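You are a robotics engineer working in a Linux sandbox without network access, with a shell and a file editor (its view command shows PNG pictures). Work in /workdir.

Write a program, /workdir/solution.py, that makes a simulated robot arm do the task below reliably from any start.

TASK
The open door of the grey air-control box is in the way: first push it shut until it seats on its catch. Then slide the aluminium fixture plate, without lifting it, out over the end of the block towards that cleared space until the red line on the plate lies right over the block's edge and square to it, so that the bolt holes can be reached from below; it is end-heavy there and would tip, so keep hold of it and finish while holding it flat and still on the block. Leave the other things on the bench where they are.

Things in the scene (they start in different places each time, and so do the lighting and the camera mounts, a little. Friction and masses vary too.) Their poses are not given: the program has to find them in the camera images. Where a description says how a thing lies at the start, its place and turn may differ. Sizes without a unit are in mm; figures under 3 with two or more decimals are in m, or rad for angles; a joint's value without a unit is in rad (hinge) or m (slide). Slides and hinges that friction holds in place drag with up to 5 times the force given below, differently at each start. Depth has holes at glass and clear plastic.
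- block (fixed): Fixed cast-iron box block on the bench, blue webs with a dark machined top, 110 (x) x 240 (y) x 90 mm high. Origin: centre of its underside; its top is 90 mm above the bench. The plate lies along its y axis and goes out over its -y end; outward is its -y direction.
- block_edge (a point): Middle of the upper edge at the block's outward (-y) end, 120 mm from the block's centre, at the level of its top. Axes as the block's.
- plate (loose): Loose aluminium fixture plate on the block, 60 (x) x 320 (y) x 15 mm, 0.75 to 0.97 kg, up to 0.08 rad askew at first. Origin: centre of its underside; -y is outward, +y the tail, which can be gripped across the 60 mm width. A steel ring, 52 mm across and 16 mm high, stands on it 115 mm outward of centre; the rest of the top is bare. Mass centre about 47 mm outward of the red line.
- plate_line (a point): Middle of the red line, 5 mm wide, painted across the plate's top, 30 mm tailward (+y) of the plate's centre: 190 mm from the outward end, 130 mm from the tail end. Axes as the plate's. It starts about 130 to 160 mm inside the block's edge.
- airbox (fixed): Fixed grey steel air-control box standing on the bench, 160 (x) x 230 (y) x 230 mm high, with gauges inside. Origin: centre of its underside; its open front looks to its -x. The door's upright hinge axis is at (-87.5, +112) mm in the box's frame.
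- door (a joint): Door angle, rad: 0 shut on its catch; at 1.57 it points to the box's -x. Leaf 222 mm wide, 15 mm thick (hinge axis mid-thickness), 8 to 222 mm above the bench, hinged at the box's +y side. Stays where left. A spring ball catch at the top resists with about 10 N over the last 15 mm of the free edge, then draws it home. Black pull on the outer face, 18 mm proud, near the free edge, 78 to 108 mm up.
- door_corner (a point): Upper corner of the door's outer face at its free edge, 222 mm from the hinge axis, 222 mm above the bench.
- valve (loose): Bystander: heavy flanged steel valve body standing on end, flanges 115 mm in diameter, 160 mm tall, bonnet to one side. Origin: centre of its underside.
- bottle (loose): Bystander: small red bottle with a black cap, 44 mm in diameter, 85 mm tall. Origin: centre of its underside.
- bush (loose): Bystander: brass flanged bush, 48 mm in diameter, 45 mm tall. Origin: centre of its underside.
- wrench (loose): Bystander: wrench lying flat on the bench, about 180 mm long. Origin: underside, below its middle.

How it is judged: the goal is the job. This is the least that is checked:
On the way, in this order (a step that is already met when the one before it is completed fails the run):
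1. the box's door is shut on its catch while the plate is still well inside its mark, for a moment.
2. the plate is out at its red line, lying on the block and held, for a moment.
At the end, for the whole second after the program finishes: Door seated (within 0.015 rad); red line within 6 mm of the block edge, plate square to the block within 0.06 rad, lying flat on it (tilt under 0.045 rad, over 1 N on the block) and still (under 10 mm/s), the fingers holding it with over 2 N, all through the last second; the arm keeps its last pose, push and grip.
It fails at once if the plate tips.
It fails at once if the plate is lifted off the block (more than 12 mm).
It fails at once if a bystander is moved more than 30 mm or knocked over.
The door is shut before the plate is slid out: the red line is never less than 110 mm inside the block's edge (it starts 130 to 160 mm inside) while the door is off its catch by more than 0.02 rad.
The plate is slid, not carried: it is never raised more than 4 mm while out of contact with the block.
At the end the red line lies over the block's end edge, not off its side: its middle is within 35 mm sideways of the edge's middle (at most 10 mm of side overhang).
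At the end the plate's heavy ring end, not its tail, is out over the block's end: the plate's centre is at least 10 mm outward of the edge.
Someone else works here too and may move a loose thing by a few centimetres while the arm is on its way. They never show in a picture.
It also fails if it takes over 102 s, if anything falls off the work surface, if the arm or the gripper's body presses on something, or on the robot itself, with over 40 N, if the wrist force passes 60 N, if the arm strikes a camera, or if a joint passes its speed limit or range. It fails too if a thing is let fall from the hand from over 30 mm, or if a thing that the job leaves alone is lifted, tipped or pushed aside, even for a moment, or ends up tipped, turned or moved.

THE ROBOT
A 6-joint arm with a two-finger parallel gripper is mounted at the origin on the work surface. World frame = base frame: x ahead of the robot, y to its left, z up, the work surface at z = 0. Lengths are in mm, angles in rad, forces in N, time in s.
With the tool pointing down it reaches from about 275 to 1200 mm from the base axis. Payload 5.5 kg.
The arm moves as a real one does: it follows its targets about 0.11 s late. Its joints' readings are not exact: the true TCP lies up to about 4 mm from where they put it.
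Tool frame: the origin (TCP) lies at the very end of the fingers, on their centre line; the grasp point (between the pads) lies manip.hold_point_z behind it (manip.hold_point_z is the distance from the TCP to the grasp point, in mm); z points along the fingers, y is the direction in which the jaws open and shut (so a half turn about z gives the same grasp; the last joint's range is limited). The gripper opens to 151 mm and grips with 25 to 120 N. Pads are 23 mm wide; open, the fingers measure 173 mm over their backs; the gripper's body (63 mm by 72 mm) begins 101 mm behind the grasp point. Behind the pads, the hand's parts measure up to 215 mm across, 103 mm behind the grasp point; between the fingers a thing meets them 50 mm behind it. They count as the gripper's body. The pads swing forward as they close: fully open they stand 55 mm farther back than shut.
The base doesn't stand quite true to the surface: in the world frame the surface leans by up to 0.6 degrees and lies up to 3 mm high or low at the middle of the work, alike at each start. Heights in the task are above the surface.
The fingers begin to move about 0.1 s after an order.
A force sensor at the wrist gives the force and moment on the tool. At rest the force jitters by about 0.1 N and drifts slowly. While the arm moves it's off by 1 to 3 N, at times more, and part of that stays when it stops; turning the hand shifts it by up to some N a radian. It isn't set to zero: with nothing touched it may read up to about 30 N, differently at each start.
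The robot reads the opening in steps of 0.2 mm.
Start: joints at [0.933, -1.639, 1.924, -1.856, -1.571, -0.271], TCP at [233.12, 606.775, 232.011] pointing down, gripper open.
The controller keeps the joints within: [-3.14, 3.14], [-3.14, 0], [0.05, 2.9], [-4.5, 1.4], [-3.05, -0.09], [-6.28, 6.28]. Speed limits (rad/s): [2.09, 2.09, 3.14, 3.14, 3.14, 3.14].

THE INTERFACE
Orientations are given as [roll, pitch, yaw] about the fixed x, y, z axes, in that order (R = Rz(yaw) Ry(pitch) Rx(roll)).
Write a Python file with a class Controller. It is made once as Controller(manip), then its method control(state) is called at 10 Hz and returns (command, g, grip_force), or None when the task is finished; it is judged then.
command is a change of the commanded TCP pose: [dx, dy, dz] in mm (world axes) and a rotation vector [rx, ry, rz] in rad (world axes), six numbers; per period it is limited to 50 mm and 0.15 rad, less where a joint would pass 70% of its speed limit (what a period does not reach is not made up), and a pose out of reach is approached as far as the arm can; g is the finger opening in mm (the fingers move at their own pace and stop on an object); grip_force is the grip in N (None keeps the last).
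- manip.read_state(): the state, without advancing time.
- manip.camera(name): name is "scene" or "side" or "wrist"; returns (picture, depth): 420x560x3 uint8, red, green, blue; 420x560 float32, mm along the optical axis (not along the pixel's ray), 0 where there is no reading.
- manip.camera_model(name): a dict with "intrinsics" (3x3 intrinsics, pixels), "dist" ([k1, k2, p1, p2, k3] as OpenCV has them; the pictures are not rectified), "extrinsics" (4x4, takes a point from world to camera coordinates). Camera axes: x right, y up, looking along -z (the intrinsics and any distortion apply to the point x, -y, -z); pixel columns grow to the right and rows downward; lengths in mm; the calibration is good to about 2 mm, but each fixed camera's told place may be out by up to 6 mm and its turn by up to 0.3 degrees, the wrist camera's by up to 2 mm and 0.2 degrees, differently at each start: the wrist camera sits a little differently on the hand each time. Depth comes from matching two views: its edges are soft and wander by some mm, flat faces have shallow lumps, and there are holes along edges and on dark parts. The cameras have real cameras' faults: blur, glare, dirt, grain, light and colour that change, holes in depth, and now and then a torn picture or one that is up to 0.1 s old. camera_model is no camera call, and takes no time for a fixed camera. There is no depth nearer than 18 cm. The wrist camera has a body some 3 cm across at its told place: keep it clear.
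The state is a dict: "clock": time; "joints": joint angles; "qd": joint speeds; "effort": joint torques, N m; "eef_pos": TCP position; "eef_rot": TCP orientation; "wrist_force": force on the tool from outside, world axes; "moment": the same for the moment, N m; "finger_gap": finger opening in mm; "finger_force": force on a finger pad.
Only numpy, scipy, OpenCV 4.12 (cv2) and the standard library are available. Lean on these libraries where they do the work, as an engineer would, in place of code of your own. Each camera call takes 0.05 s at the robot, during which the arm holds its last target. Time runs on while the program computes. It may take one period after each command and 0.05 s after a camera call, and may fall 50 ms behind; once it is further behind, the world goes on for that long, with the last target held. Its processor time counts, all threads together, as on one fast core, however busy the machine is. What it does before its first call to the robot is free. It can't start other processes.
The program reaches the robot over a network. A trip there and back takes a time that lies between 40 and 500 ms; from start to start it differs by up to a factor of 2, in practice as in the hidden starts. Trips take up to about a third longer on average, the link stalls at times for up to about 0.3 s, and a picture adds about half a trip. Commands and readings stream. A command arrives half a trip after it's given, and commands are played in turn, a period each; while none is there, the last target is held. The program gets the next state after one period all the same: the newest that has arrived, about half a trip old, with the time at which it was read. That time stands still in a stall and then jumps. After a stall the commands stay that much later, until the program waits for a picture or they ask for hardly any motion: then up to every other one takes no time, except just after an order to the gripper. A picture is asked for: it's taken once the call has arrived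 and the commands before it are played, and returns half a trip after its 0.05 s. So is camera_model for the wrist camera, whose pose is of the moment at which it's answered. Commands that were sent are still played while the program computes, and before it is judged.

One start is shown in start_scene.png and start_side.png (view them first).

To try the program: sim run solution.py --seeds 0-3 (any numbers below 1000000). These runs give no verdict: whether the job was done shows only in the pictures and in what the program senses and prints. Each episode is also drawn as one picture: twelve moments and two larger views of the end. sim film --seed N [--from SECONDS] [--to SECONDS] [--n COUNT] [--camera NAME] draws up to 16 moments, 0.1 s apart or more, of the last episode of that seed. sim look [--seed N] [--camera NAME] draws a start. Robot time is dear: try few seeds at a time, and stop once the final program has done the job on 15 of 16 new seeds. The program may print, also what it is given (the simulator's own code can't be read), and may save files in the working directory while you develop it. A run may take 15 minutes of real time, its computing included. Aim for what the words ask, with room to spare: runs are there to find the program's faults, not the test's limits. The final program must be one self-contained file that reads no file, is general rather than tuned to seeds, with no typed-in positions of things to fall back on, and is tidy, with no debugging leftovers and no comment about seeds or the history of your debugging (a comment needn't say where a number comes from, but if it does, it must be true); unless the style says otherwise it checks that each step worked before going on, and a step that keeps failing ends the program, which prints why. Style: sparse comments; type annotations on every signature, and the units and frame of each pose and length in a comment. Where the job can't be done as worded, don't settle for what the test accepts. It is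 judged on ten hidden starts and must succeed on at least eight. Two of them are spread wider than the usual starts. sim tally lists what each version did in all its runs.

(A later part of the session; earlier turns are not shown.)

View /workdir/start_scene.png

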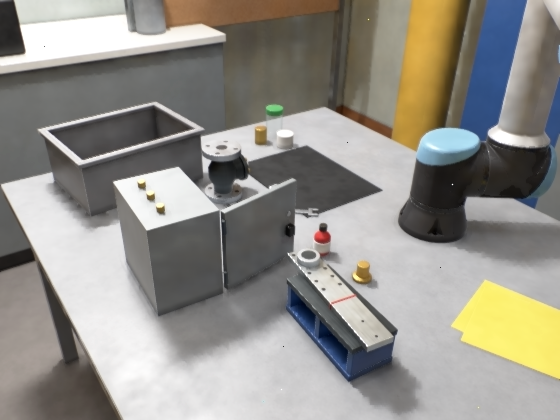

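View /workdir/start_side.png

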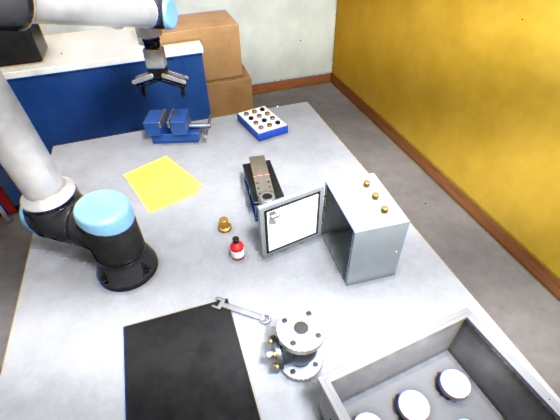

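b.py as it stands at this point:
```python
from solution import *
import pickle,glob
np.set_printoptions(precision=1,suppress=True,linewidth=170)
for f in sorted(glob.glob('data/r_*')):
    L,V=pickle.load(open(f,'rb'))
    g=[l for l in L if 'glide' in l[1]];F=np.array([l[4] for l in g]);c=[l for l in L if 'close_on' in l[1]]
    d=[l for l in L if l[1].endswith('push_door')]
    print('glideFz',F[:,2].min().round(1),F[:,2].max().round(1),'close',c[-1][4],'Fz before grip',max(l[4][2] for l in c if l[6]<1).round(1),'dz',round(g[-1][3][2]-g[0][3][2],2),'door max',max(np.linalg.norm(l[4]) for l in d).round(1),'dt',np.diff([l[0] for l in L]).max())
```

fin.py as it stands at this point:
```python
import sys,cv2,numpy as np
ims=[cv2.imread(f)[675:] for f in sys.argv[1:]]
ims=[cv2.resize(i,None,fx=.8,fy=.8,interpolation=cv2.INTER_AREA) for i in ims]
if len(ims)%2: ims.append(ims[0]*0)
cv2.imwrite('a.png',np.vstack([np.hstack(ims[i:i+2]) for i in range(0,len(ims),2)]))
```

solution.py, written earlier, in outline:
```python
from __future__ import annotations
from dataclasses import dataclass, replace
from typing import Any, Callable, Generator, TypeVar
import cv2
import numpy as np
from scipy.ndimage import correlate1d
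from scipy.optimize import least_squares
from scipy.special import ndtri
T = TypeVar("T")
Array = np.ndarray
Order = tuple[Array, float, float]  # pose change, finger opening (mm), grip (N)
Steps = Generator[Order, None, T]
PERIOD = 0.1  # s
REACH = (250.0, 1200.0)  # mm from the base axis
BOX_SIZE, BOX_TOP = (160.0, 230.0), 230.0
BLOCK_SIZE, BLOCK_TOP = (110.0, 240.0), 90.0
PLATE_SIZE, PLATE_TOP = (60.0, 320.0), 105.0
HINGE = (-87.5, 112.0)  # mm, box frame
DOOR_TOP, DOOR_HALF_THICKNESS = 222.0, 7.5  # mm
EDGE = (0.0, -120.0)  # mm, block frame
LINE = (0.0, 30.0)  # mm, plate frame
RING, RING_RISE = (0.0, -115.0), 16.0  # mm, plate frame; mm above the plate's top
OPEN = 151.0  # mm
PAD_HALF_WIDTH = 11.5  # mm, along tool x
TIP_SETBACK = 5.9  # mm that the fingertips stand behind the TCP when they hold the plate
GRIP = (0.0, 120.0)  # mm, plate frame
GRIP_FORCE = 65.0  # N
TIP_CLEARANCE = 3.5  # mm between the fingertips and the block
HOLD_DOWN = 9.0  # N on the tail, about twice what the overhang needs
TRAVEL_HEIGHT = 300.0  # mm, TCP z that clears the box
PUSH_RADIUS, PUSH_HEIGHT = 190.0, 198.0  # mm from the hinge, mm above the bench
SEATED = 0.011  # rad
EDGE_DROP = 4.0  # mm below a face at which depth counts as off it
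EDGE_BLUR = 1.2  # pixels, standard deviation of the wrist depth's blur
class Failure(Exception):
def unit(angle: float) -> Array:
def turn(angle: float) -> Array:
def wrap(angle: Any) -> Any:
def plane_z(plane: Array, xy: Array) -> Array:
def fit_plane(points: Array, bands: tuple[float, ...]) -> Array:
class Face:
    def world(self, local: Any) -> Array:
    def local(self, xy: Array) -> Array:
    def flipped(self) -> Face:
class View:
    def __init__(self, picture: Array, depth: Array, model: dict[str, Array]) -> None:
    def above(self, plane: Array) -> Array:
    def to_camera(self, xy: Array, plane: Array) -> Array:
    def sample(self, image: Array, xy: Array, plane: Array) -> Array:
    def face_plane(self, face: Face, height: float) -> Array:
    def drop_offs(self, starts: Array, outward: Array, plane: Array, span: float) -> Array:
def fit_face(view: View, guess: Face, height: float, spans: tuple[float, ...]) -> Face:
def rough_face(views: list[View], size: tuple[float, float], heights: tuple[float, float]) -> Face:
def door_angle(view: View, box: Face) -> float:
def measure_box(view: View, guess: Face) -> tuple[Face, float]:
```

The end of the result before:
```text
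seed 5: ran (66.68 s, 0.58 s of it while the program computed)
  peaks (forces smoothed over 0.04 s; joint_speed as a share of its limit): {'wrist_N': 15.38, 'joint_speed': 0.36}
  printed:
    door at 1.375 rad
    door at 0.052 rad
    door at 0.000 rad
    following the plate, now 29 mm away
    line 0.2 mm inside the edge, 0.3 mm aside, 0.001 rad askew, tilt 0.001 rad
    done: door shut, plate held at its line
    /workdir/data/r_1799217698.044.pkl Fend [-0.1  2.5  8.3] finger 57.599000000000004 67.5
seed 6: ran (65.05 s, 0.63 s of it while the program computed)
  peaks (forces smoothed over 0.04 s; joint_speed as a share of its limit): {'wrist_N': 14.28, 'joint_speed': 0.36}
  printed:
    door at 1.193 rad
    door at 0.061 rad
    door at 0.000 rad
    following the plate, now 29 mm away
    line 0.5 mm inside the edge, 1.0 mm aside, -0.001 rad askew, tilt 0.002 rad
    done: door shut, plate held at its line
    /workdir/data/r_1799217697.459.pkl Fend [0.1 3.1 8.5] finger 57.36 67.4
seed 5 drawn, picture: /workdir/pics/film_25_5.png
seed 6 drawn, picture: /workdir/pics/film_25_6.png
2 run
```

```bash
cd /workdir; awk 'length>101{print FILENAME": "FNR}' solution.py; sed -n '/^class Controller/,$p' solution.py; sim run solution.py --seeds 100-107
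```

```text
class Controller:
    def __init__(self, manip: Any) -> None:
        self.manip = manip
        self.state: dict[str, Any] = {}
        self.target = np.zeros(4)  # commanded hand pose
        self.opening = OPEN  # mm
        self.force_zero = np.zeros(3)  # N, world
        self.steps = self.run()

    def control(self, state: dict[str, Any]) -> Order | None:
        self.state = state
        try:
            return next(self.steps, None)
        except Failure as failure:
            print(f"stopped: {failure}")
            return None

    def run(self) -> Steps[None]:
        self.target, self.force_zero = self.pose(), self.state["wrist_force"].copy()
        box, block = yield from self.retry(self.survey)
        yield from self.shut_door(box)
        block, plate = yield from self.find_plate(block)
        plate = yield from self.grip_plate(plate)
        yield from self.slide_plate(block, plate)

    # Sensing

    def pose(self) -> Array:
        return np.r_[self.state["eef_pos"], self.state["eef_rot"][2]]

    def force(self) -> Array:
        return self.state["wrist_force"] - self.force_zero

    def look(self, camera: str = "wrist") -> View:
        return View(*self.manip.camera(camera), self.manip.camera_model(camera))

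    def survey(self) -> tuple[Face, Face]:
        """Rough box top, and rough outline of the block with the plate on it."""
        views = [self.look("scene"), self.look("side")]
        return (rough_face(views, BOX_SIZE, (BOX_TOP - 15, BOX_TOP + 15)),
                rough_face(views, (BLOCK_SIZE[0], PLATE_SIZE[1]), (BLOCK_TOP - 12, PLATE_TOP + 23)))

    def retry(self, measure: Callable[[], T]) -> Steps[T]:
        for _ in range(3):
            try:
                return measure()
            except Failure as failure:
                print(f"looking again: {failure}")
                yield from self.hold(2)
        return measure()

    # Motion

    def command(self, pose: Array) -> Steps[None]:
        change = pose - self.target
        change[3] = wrap(change[3])
        self.target = self.target + change
        yield np.r_[change[:3], 0, 0, change[3]], self.opening, GRIP_FORCE

    def hold(self, periods: int) -> Steps[None]:
        for _ in range(periods):
            yield from self.command(self.target)

    def guard(self, limit: float) -> None:
        if np.linalg.norm(self.force()) > limit:
            raise Failure(f"unexpected force {self.force().round()} N at {self.pose().round(2)}")

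    def settle(self) -> Steps[None]:
        """Wait until the readings show the arm at its target and at rest."""
        for _ in range(25):
            yield from self.hold(1)
            if (np.linalg.norm(self.pose()[:3] - self.target[:3]) < 0.6
                    and np.abs(self.state["qd"]).max() < 0.006):
                return
        if np.linalg.norm(self.pose()[:3] - self.target[:3]) > 5:
            raise Failure(f"the arm did not reach {self.target.round(2)}")

    def move(self, pose: Array, speed: float = 250.0) -> Steps[None]:
        """Straight move through free space at a mean speed in mm/s."""
        start, change = self.target, pose - self.target
        change[3] = wrap(change[3])
        for part in ease(max(np.linalg.norm(change[:3]) / speed, abs(change[3]) / 0.7, 0.5)):
            self.guard(25)
            yield from self.command(start + part * change)

    def tare(self) -> Steps[None]:
        readings = []
        for _ in range(3):
            yield from self.hold(1)
            readings.append(self.state["wrist_force"])
        self.force_zero = np.mean(readings, axis=0)

    def set_fingers(self, opening: float) -> Steps[None]:
        """Move the fingers through free space to an opening in mm."""
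        self.opening = opening
        for _ in range(40):
            yield from self.hold(1)
            if abs(self.state["finger_gap"] - opening) < 2:
                return
        raise Failure(f"the fingers stopped at {self.state['finger_gap']:.0f} mm")

    # Door

    def shut_door(self, box: Face) -> Steps[None]:
        yield from self.move(np.r_[self.target[:2], TRAVEL_HEIGHT, self.target[3]])
        for pushes in range(4):
            self.opening = OPEN
            yield from self.move(np.r_[box.world((-50, 24)), BOX_TOP + 170, box.yaw])
            yield from self.settle()
            yield from self.set_fingers(OPEN)
            box, angle = yield from self.retry(lambda: measure_box(self.look(), box))
            print(f"door at {angle:.3f} rad")
            if angle < SEATED:
                return
            if pushes < 3:
                yield from self.push_door(box, angle)
        raise Failure("the door does not seat on its catch")

    def push_door(self, box: Face, angle: float) -> Steps[None]:
        start, near = angle + 0.13, 0.11  # rad
        self.opening = 0.0
        yield from self.move(push_pose(box, start, TRAVEL_HEIGHT - 30))
        yield from self.set_fingers(0.0)
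        yield from self.move(push_pose(box, start, PUSH_HEIGHT), 90)
        yield from self.settle()
        yield from self.tare()
        for part in ease((start - near) / 0.3):
            self.guard(35)
            yield from self.command(push_pose(box, start + part * (near - start), PUSH_HEIGHT))
        yield from self.settle()
        yield from self.tare()
        # Creep through the catch, which may take more force than it takes to feel the frame.
        angle = near
        while angle > -0.03 and -self.force()[:2] @ unit(box.yaw) < (24 if angle > 0.01 else 9):
            angle -= (0.5 if angle > 0.02 else 0.12) / PUSH_RADIUS
            yield from self.command(push_pose(box, angle, PUSH_HEIGHT))
        for part in ease(0.6):
            yield from self.command(push_pose(box, angle + 0.1 * part, PUSH_HEIGHT))
        yield from self.settle()
        yield from self.move(np.r_[self.target[:2], TRAVEL_HEIGHT, self.target[3]])

    # Plate

    def find_plate(self, outline: Face) -> Steps[tuple[Face, Face]]:
        yield from self.move(np.r_[outline.world((-10, 24)), TRAVEL_HEIGHT - 20, outline.yaw])
        yield from self.settle()
        return (yield from self.retry(lambda: measure_block_and_plate(self.look(), outline)))

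    def grip_plate(self, plate: Face) -> Steps[Face]:
        """Grip the tail. The open fingertips pass above the plate, wherever it now lies."""
        yield from self.move(grip_pose(plate) + (0, 0, 90, 0))
        for _ in range(5):
            yield from self.move(grip_pose(plate), 90)
            yield from self.settle()
            plate = yield from self.retry(lambda: measure_plate(self.look(), plate))
            offset = grip_pose(plate) - self.target
            if np.linalg.norm(offset[:3]) > 7 or abs(wrap(offset[3])) > 0.03:
                print(f"following the plate, now {np.linalg.norm(offset[:2]):.0f} mm away")
                continue
            yield from self.move(grip_pose(plate))
            yield from self.settle()
            yield from self.tare()
            if (yield from self.close_on_plate()):
                return plate
            print(f"grip missed, fingers at {self.state['finger_gap']:.1f} mm")
            yield from self.set_fingers(OPEN)
        raise Failure("could not grip the plate")

    def holding(self) -> bool:
        """The reading is a few mm under the plate's width when the fingers are loaded."""
        return -7 < self.state["finger_gap"] - PLATE_SIZE[0] < 3 and self.state["finger_force"] > 10

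    def close_on_plate(self) -> Steps[bool]:
        """Close slowly from where the tips come level with the plate, in case one lands on it."""
        yield from self.set_fingers(PLATE_SIZE[0] + 44)
        for opening in np.arange(PLATE_SIZE[0] + 42, PLATE_SIZE[0] - 12, -2.0):
            if self.force()[2] > 12 and self.state["finger_gap"] > PLATE_SIZE[0] + 4:
                return False
            self.opening = float(opening)
            yield from self.hold(1)
        for _ in range(15):
            yield from self.hold(1)
            if self.holding():
                yield from self.hold(3)
                return True
        return False

    def glide(self, xy: Array, yaw: float, duration: float, slope: Array) -> Steps[None]:
        """Move the hand to world xy and yaw in `duration` s, pressing the plate lightly down.

        `slope` is the block top's rise per mm of world x and y.
        """
        start = self.target
        change = np.r_[xy - start[:2], (xy - start[:2]) @ slope, wrap(yaw - start[3])]
        trim = 0.0  # mm
        for part in ease(duration):
            self.guard(45)
            if not self.holding():
                raise Failure("the plate slipped from the fingers")
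            trim += np.clip(0.003 * (self.force()[2] - HOLD_DOWN), -0.05, 0.1)
            yield from self.command(start + part * change + (0, 0, trim, 0))

    def slide_plate(self, block: Face, plate: Face) -> Steps[None]:
        slope = block.plane[:2]
        yield from self.glide(self.target[:2], self.target[3], 1.0, slope)
        block, plate, _ = yield from self.retry(lambda: self.inspect(block, plate))
        for _ in range(4):
            goal = replace(plate, yaw=block.yaw, centre=block.world(np.subtract(EDGE, LINE)))
            xy = goal.world(plate.local(self.target[:2]))
            duration = max(np.linalg.norm(xy - self.target[:2]) / 22, 1.0)
            yield from self.glide(xy, self.target[3] + goal.yaw - plate.yaw, duration, slope)
            yield from self.glide(xy, self.target[3], 1.2, slope)
            block, plate, tilt = yield from self.retry(lambda: self.inspect(block, goal))
            aside, short = block.local(plate.world(LINE)) - EDGE
            askew = wrap(plate.yaw - block.yaw)
            print(f"line {short:.1f} mm inside the edge, {aside:.1f} mm aside, "
                  f"{askew:.3f} rad askew, tilt {tilt:.3f} rad")
            if abs(short) < 1.5 and abs(aside) < 8 and abs(askew) < 0.02 and tilt < 0.025:
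                print("done: door shut, plate held at its line")
                return
        raise Failure("the plate does not come to rest at its line")

    def inspect(self, block: Face, plate: Face) -> tuple[Face, Face, float]:
        view = self.look()
        plate = measure_plate(view, plate)
        return fit_face(view, block, BLOCK_TOP, (14, 4)), plate, plate_tilt(view, plate)
seed 100: ran (47.95 s, 0.53 s of it while the program computed)
  peaks (forces smoothed over 0.04 s; joint_speed as a share of its limit): {'wrist_N': 16.42, 'joint_speed': 0.38}
  printed:
    door at 1.443 rad
    door at -0.003 rad
    line -0.4 mm inside the edge, 0.7 mm aside, 0.003 rad askew, tilt 0.003 rad
    done: door shut, plate held at its line
seed 101: ran (48.24 s, 0.58 s of it while the program computed)
  peaks (forces smoothed over 0.04 s; joint_speed as a share of its limit): {'wrist_N': 15.29, 'joint_speed': 0.37}
  printed:
    door at 1.383 rad
    door at -0.008 rad
    line 0.2 mm inside the edge, 1.1 mm aside, -0.004 rad askew, tilt 0.001 rad
    done: door shut, plate held at its line
seed 102: ran (46.83 s, 0.63 s of it while the program computed)
  peaks (forces smoothed over 0.04 s; joint_speed as a share of its limit): {'wrist_N': 15.33, 'joint_speed': 0.36}
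  printed:
    door at 1.519 rad
    door at -0.002 rad
    line -0.4 mm inside the edge, 1.2 mm aside, 0.004 rad askew, tilt 0.003 rad
    done: door shut, plate held at its line
seed 103: ran (49.48 s, 0.66 s of it while the program computed)
  peaks (forces smoothed over 0.04 s; joint_speed as a share of its limit): {'wrist_N': 16.5, 'joint_speed': 0.38}
  printed:
    door at 1.371 rad
    door at 0.000 rad
    line -2.6 mm inside the edge, -0.3 mm aside, -0.004 rad askew, tilt 0.003 rad
    line -0.5 mm inside the edge, 0.1 mm aside, 0.000 rad askew, tilt 0.002 rad
    done: door shut, plate held at its line
seed 104: ran (47.78 s, 0.48 s of it while the program computed)
  peaks (forces smoothed over 0.04 s; joint_speed as a share of its limit): {'wrist_N': 15.07, 'joint_speed': 0.38}
  printed:
    door at 1.502 rad
    door at -0.007 rad
    line 0.1 mm inside the edge, 0.5 mm aside, 0.001 rad askew, tilt 0.002 rad
    done: door shut, plate held at its line
seed 105: ran (49.11 s, 0.57 s of it while the program computed)
  peaks (forces smoothed over 0.04 s; joint_speed as a share of its limit): {'wrist_N': 17.15, 'joint_speed': 0.37}
  printed:
    door at 1.265 rad
    door at -0.008 rad
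    line -1.8 mm inside the edge, 1.2 mm aside, -0.001 rad askew, tilt 0.003 rad
    line -0.9 mm inside the edge, 0.3 mm aside, 0.003 rad askew, tilt 0.003 rad
    done: door shut, plate held at its line
seed 106: ran (46.85 s, 0.49 s of it while the program computed)
  peaks (forces smoothed over 0.04 s; joint_speed as a share of its limit): {'wrist_N': 15.08, 'joint_speed': 0.37}
  printed:
    door at 1.591 rad
    door at -0.007 rad
    line -0.3 mm inside the edge, 0.5 mm aside, 0.005 rad askew, tilt 0.001 rad
    done: door shut, plate held at its line
seed 107: ran (45.04 s, 0.48 s of it while the program computed)
  peaks (forces smoothed over 0.04 s; joint_speed as a share of its limit): {'wrist_N': 15.96, 'joint_speed': 0.38}
  printed:
    door at 1.205 rad
    door at 0.008 rad
    line -0.1 mm inside the edge, 0.5 mm aside, 0.001 rad askew, tilt 0.002 rad
    done: door shut, plate held at its line
seed 100 drawn, picture: /workdir/pics/film_33_100.png
seed 101 drawn, picture: /workdir/pics/film_33_101.png
seed 102 drawn, picture: /workdir/pics/film_33_102.png
seed 103 drawn, picture: /workdir/pics/film_33_103.png
seed 104 drawn, picture: /workdir/pics/film_33_104.png
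seed 105 drawn, picture: /workdir/pics/film_33_105.png
seed 106 drawn, picture: /workdir/pics/film_33_106.png
seed 107 drawn, picture: /workdir/pics/film_33_107.png
8 run
```

```bash
cd /workdir; sim run dbg.py --seeds 107 | head -8; cat > b.py <<'E'
from solution import *
import pickle,glob
np.set_printoptions(precision=1,suppress=True,linewidth=200)
for f in sorted(glob.glob('data/r_*'))[-3:]:
    L,V=pickle.load(open(f,'rb'))
    d=[l for l in L if l[1].endswith('push_door')]
    k=max(range(len(d)),key=lambda i:d[i][3][3] if d[i][0]>d[-1][0]-8 else -9)
    end=d[k][3];u=unit(end[3])
    print(f,[(round(float((l[3]-end)[:2]@u),1),round(float(-l[4][:2]@u),1)) for l in d[max(k-84,0):k+1:2]])
V=[v for v in V if v[0]=='wrist']
cv2.imwrite('b.png',cv2.resize(V[1][1][0][:300,100:460,::-1],None,fx=3,fy=3))
E
python3 b.py; python3 fin.py pics/film_33_*
```

View /workdir/a.png

View /workdir/b.png

```text
seed 107: ran (45.04 s, 0.48 s of it while the program computed)
  peaks (forces smoothed over 0.04 s; joint_speed as a share of its limit): {'wrist_N': 15.96, 'joint_speed': 0.38}
  printed:
    door at 1.205 rad
    door at 0.008 rad
    line -0.1 mm inside the edge, 0.5 mm aside, 0.001 rad askew, tilt 0.002 rad
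    done: door shut, plate held at its line
    /workdir/data/r_1799217803.194.pkl Fend [-0.4  3.2  8.9] finger 57.599000000000004 67.4
data/r_1799217697.459.pkl [(-14.7, 4.1), (-14.4, 4.3), (-14.2, 4.0), (-13.9, 3.9), (-13.7, 4.0), (-13.4, 3.6), (-13.2, 3.4), (-12.9, 3.3), (-12.7, 3.6), (-12.4, 3.0), (-13.8, -2.0), (-34.2, -0.0), (-34.1, 0.6), (-19.1, -0.0), (-18.9, -0.3), (-17.9, -0.0), (-16.9, -0.5), (-15.9, -0.2), (-14.9, -0.3), (-13.9, -0.5), (-13.0, -0.1), (-12.0, -0.5), (-11.2, 4.1), (-10.2, 3.0), (-9.2, 2.7), (-8.2, 2.0), (-7.2, 1.7), (-6.1, 1.1), (-5.1, 0.8), (-4.1, 0.1), (-3.0, -0.2), (-2.0, -0.4), (-1.6, -0.4), (-1.4, -0.2), (-1.1, 0.2), (-0.9, -0.3), (-0.7, -0.2), (-0.4, -0.3), (-0.2, 0.8), (-0.1, 3.5), (-0.1, 6.2), (0.0, 9.2), (0.0, 11.1)]
data/r_1799217698.044.pkl [(-13.9, 3.7), (-13.6, 3.5), (-13.4, 3.3), (-13.1, 3.3), (-12.9, 2.9), (-12.7, 3.2), (-12.4, 2.8), (-12.2, 3.0), (-11.9, 2.7), (-11.7, 2.6), (-11.5, 2.7), (-11.2, 2.4), (-11.2, -1.0), (-15.8, -1.6), (-31.9, -0.1), (-18.6, 0.0), (-18.6, -0.0), (-18.0, -0.1), (-17.1, 0.2), (-16.1, 0.1), (-15.1, 0.4), (-14.1, 0.1), (-13.1, 0.2), (-12.1, 0.2), (-11.2, 0.1), (-10.3, 3.5), (-9.3, 3.1), (-8.3, 2.5), (-7.3, 1.7), (-6.2, 1.1), (-5.3, 0.5), (-4.2, 0.4), (-3.2, 0.2), (-2.2, 0.3), (-1.3, 0.3), (-1.0, 0.4), (-0.8, 0.4), (-0.5, 0.2), (-0.3, 1.6), (-0.2, 4.3), (-0.2, 7.0), (-0.1, 9.9), (0.0, 12.9)]
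data/r_1799217803.194.pkl [(-150.0, -1.2), (-141.8, -0.6), (-132.0, -0.4), (-120.5, -0.5), (-107.8, -0.3), (-94.3, -0.4), (-80.6, 0.5), (-67.2, -0.8), (-54.6, -0.1), (-43.3, 0.1), (-33.9, -0.0), (-26.6, 0.3), (-19.3, -0.1), (-19.3, -0.1), (-18.6, 0.1), (-17.6, -0.1), (-16.6, -0.1), (-15.7, 2.2), (-15.0, 4.8), (-14.0, 4.2), (-12.9, 3.8), (-11.9, 3.3), (-10.9, 2.5), (-9.8, 2.5), (-8.8, 1.5), (-7.8, 1.3), (-6.8, 1.0), (-5.8, -0.0), (-4.8, -0.6), (-3.7, -0.7), (-2.7, -1.0), (-1.9, -0.9), (-1.6, -0.8), (-1.3, -1.0), (-1.1, -0.7), (-0.8, -1.0), (-0.6, -0.8), (-0.4, -1.0), (-0.2, 1.4), (-0.2, 4.2), (-0.1, 6.6), (-0.0, 9.6), (0.0, 12.4)]
```

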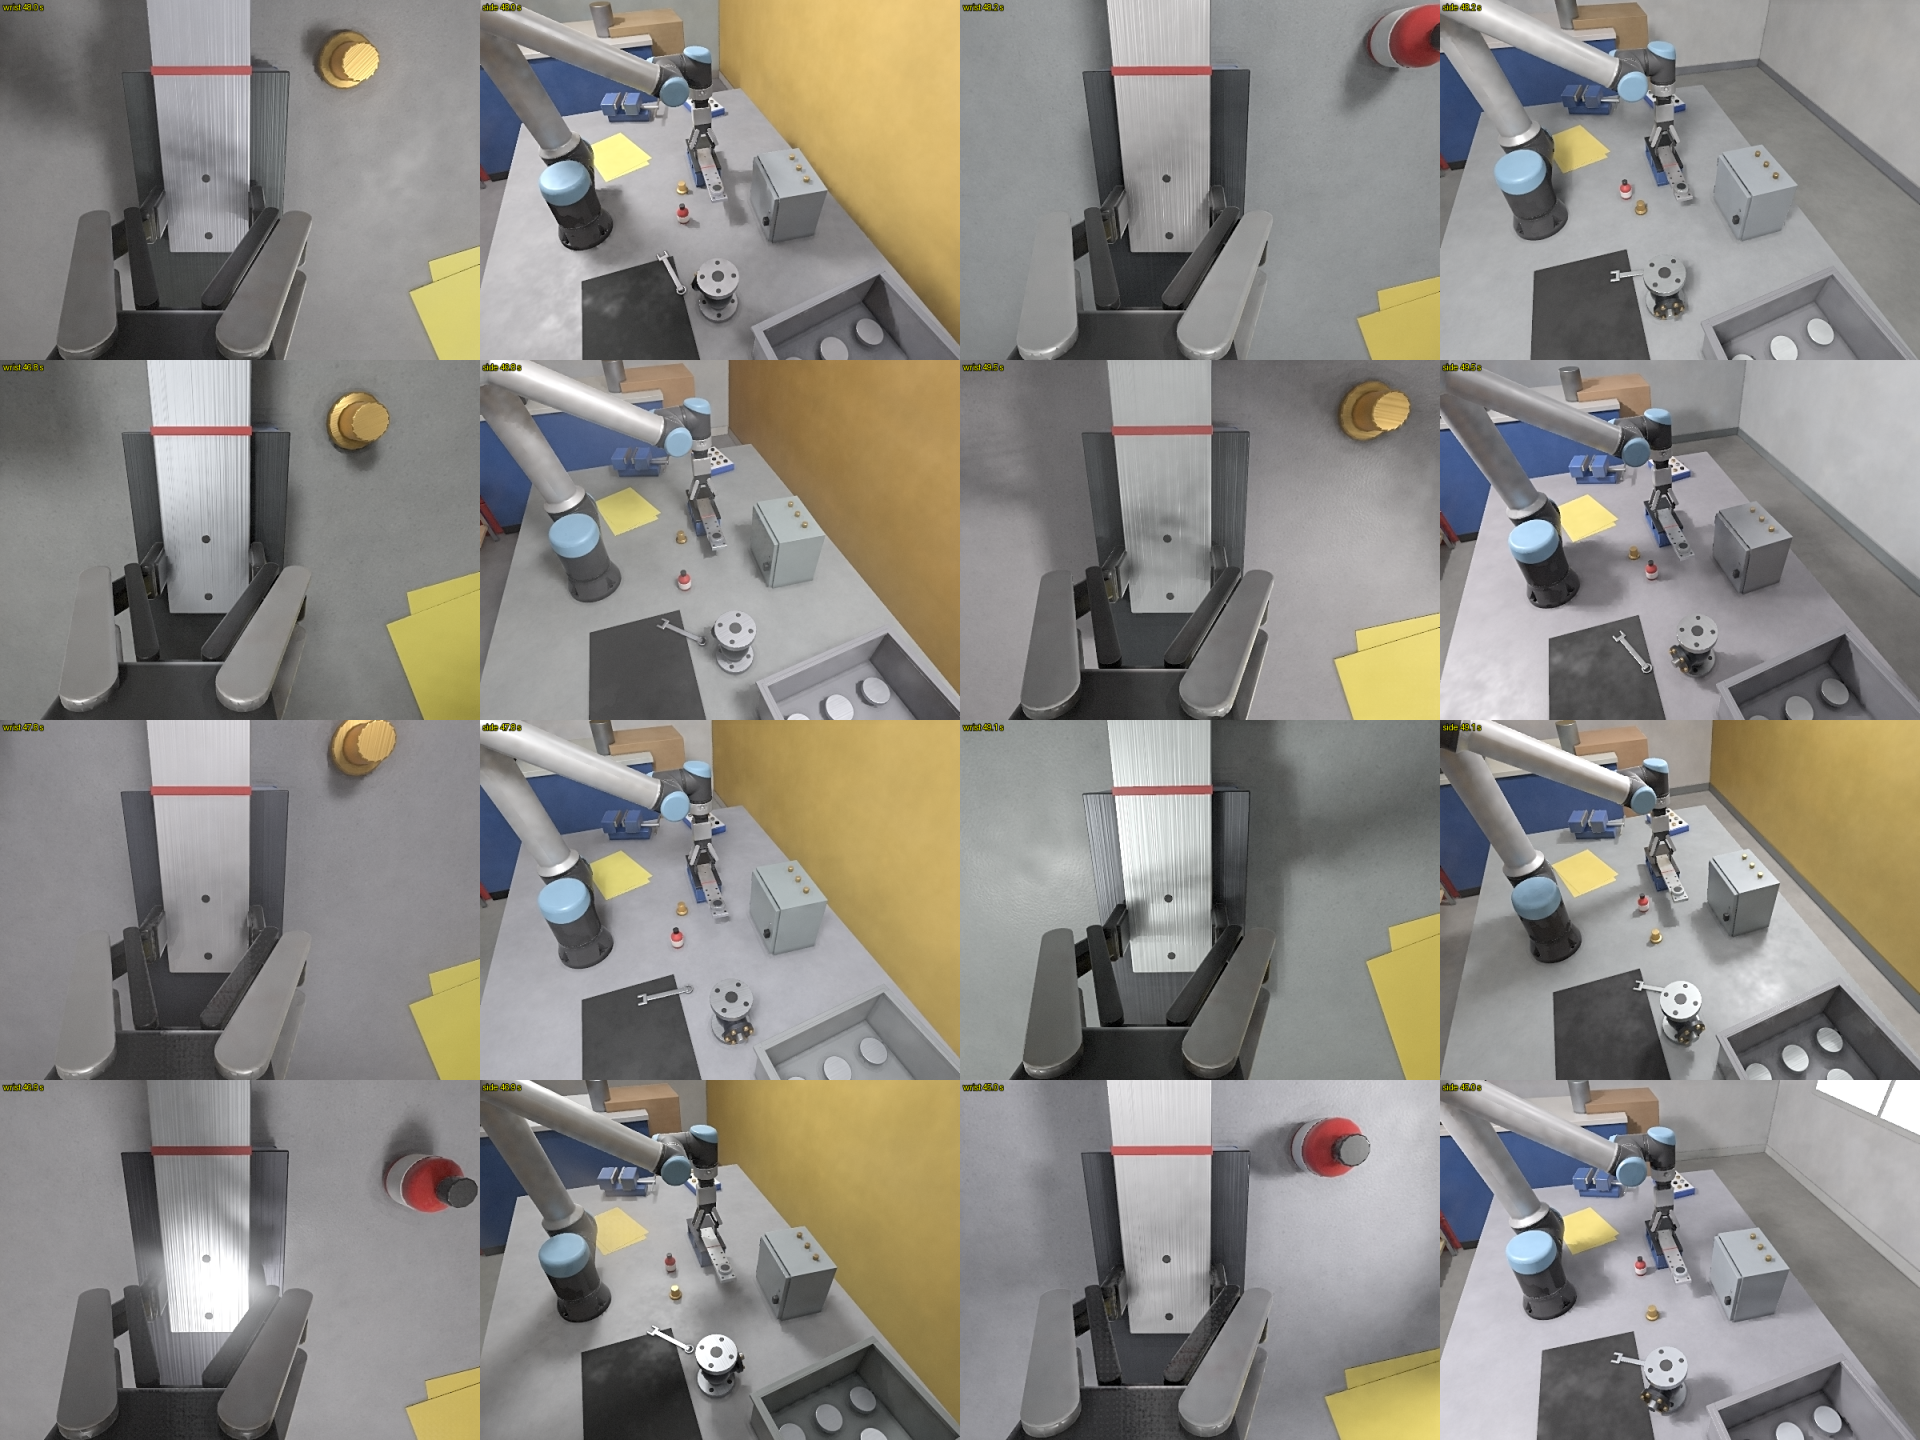

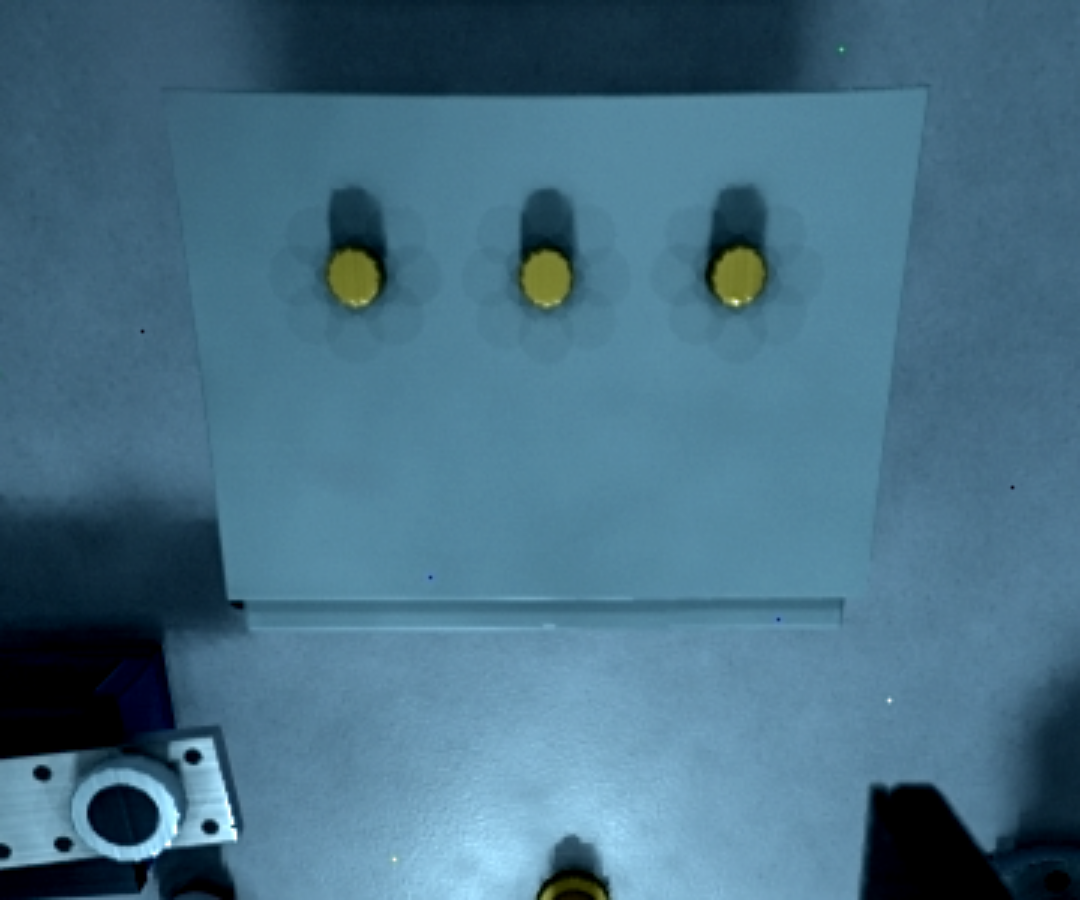

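```bash
cd /workdir; sim run solution.py --seeds 2001-2008 | grep -v drawn; python3 fin.py pics/film_*_200?.png; sim tally
```

View /workdir/a.png

```text
seed 2001: ran (47.83 s, 0.57 s of it while the program computed)
  peaks (forces smoothed over 0.04 s; joint_speed as a share of its limit): {'wrist_N': 17.99, 'joint_speed': 0.39}
  printed:
    door at 1.228 rad
    door at 0.000 rad
    line 0.3 mm inside the edge, 0.6 mm aside, 0.005 rad askew, tilt 0.001 rad
    done: door shut, plate held at its line
seed 2002: ran (48.86 s, 0.65 s of it while the program computed)
  peaks (forces smoothed over 0.04 s; joint_speed as a share of its limit): {'wrist_N': 15.86, 'joint_speed': 0.36}
  printed:
    door at 1.230 rad
    door at -0.003 rad
    line -3.1 mm inside the edge, 0.5 mm aside, 0.003 rad askew, tilt 0.001 rad
    line -0.6 mm inside the edge, 0.8 mm aside, 0.006 rad askew, tilt 0.002 rad
    done: door shut, plate held at its line
seed 2003: ran (47.36 s, 0.53 s of it while the program computed)
  peaks (forces smoothed over 0.04 s; joint_speed as a share of its limit): {'wrist_N': 16.18, 'joint_speed': 0.38}
  printed:
    door at 1.337 rad
    door at -0.005 rad
    line -0.3 mm inside the edge, 0.6 mm aside, 0.001 rad askew, tilt 0.003 rad
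    done: door shut, plate held at its line
seed 2004: ran (45.42 s, 0.59 s of it while the program computed)
  peaks (forces smoothed over 0.04 s; joint_speed as a share of its limit): {'wrist_N': 15.04, 'joint_speed': 0.37}
  printed:
    door at 1.342 rad
    door at -0.004 rad
    line 1.0 mm inside the edge, 1.5 mm aside, 0.005 rad askew, tilt 0.001 rad
    done: door shut, plate held at its line
seed 2005: ran (46.53 s, 0.52 s of it while the program computed)
  peaks (forces smoothed over 0.04 s; joint_speed as a share of its limit): {'wrist_N': 16.27, 'joint_speed': 0.37}
  printed:
    door at 1.435 rad
    door at -0.005 rad
    line 0.6 mm inside the edge, -0.2 mm aside, -0.003 rad askew, tilt 0.003 rad
    done: door shut, plate held at its line
seed 2006: ran (49.18 s, 0.49 s of it while the program computed)
  peaks (forces smoothed over 0.04 s; joint_speed as a share of its limit): {'wrist_N': 16.04, 'joint_speed': 0.37}
  printed:
    door at 1.530 rad
    door at -0.004 rad
    line -0.1 mm inside the edge, 0.9 mm aside, -0.003 rad askew, tilt 0.002 rad
    done: door shut, plate held at its line
seed 2007: ran (48.18 s, 0.48 s of it while the program computed)
  peaks (forces smoothed over 0.04 s; joint_speed as a share of its limit): {'wrist_N': 14.84, 'joint_speed': 0.37}
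  printed:
    door at 1.569 rad
    door at 0.004 rad
    line 0.6 mm inside the edge, -0.2 mm aside, -0.004 rad askew, tilt 0.001 rad
    done: door shut, plate held at its line
seed 2008: ran (46.23 s, 0.54 s of it while the program computed)
  peaks (forces smoothed over 0.04 s; joint_speed as a share of its limit): {'wrist_N': 14.47, 'joint_speed': 0.37}
  printed:
    door at 1.309 rad
    door at 0.003 rad
    line 0.5 mm inside the edge, 0.9 mm aside, 0.003 rad askew, tilt 0.001 rad
    done: door shut, plate held at its line
8 run
version 1, grab.py: 1 runs, on seeds 0; peak wrist force 0 N, highest fall 0 mm, largest shift of a thing to be left alone 0 mm
version 2, grab.py: 11 runs, on seeds 1-11; peak wrist force 0 N, highest fall 0 mm, largest shift of a thing to be left alone 0 mm
version 3, grab2.py: 4 runs, on seeds 0,7-8,11; peak wrist force 2 N, highest fall 0 mm, largest shift of a thing to be left alone 0 mm
version 4, dbg.py: 1 runs, on seeds 0; peak wrist force 35 N, highest fall 0 mm, largest shift of a thing to be left alone 0 mm
version 5, dbg.py: 6 runs, on seeds 1-4,8,11; peak wrist force 18 N, highest fall 0 mm, largest shift of a thing to be left alone 0 mm
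version 6, inj.py: 2 runs, on seeds 5-6; peak wrist force 15 N, highest fall 0 mm, largest shift of a thing to be left alone 0 mm
version 7, solution.py as it stands: 16 runs, on seeds 100-107,2001-2008; peak wrist force 18 N, highest fall 0 mm, largest shift of a thing to be left alone 0 mm
version 8, dbg.py: 1 runs, on seeds 107; peak wrist force 16 N, highest fall 0 mm, largest shift of a thing to be left alone 0 mm
```

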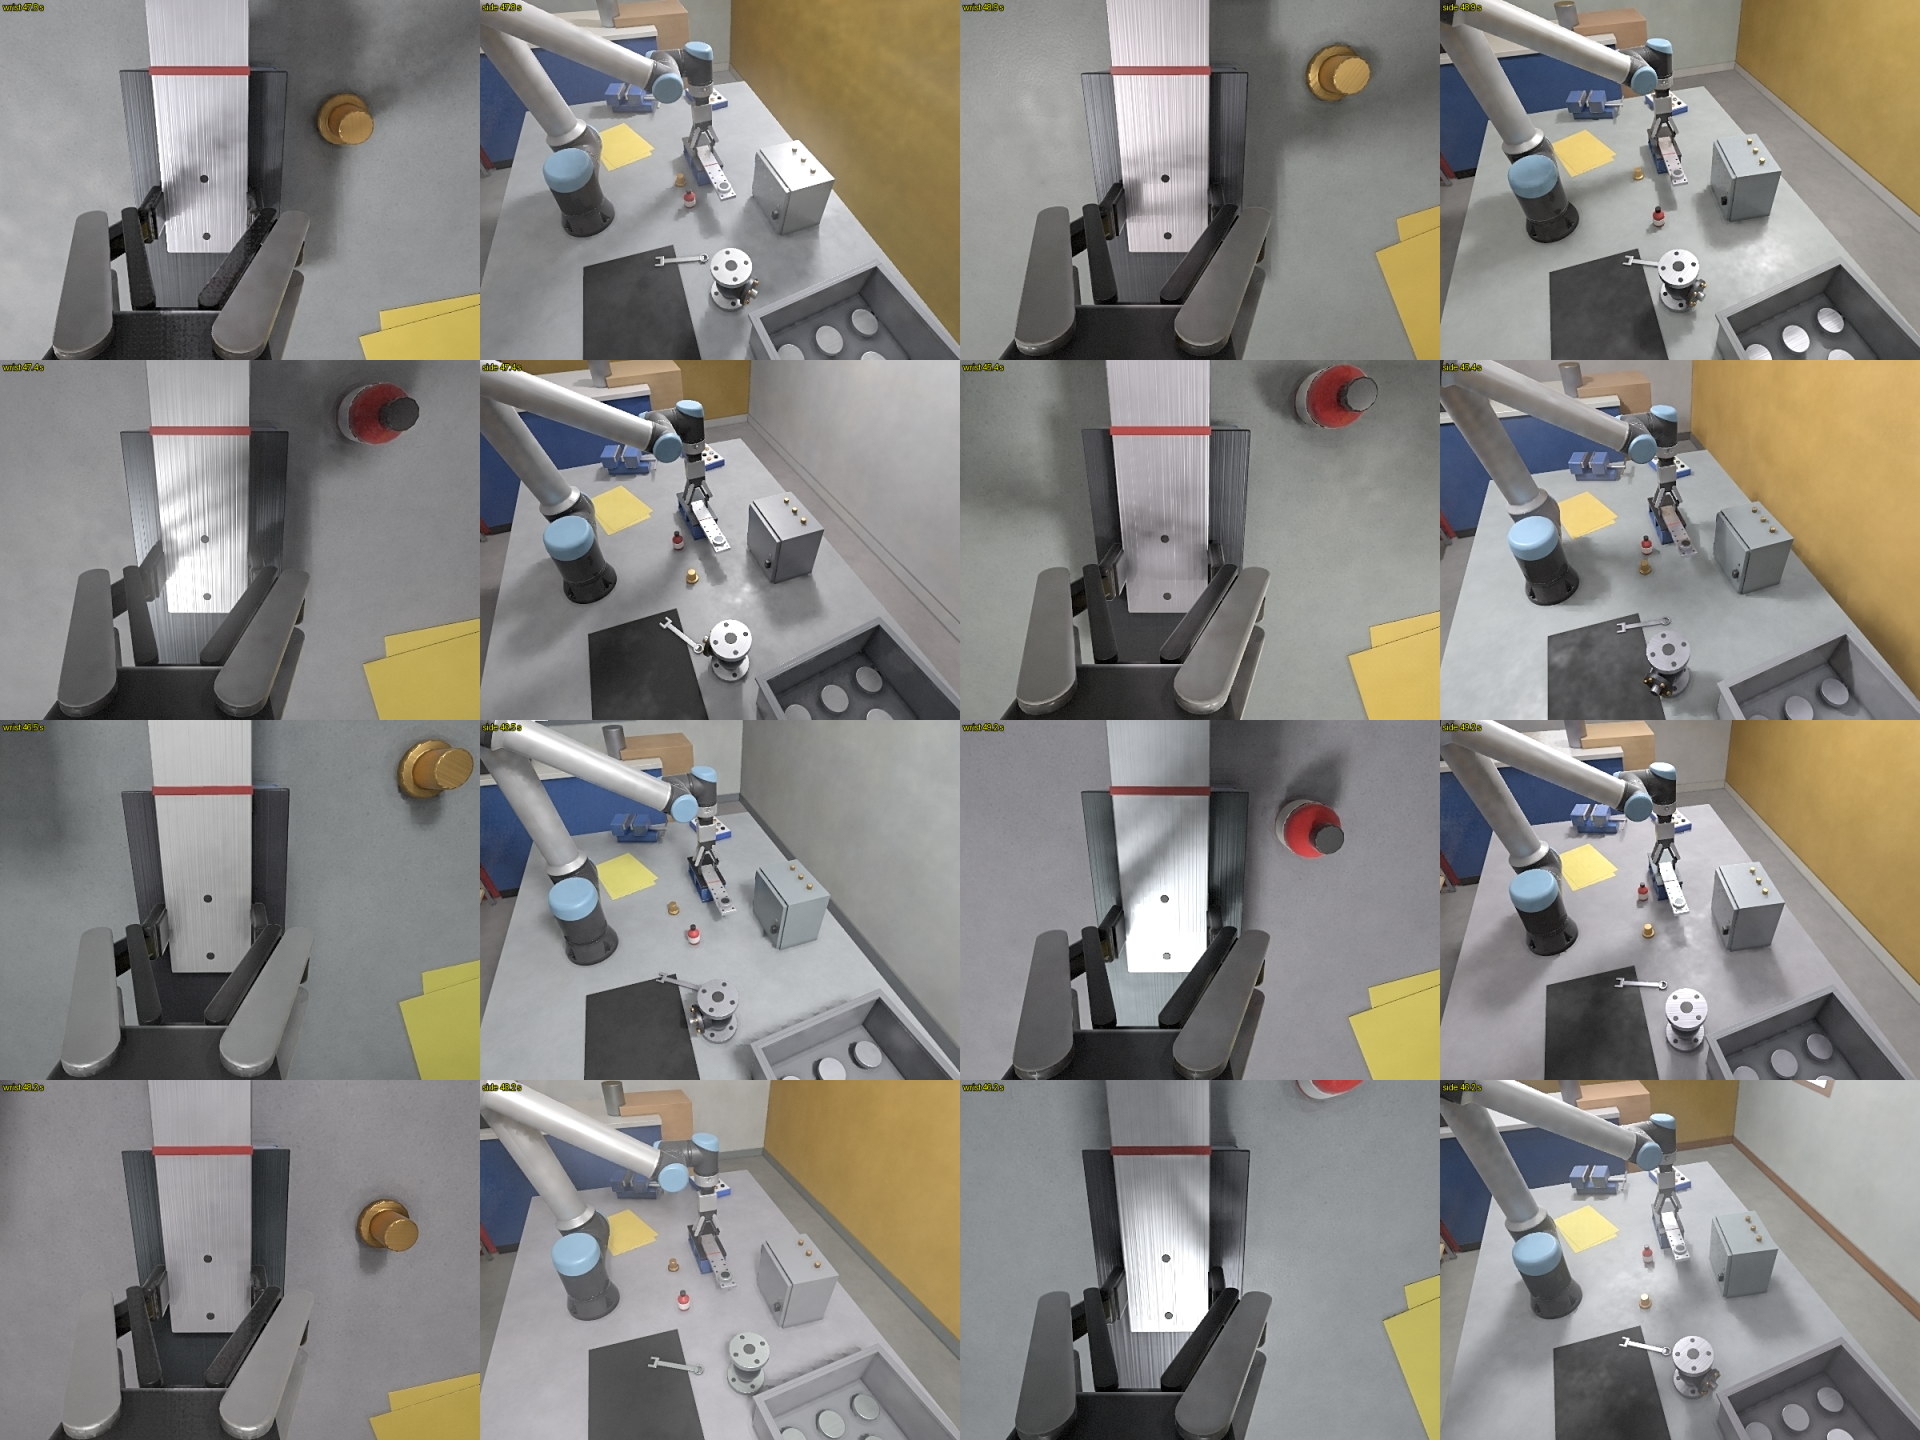

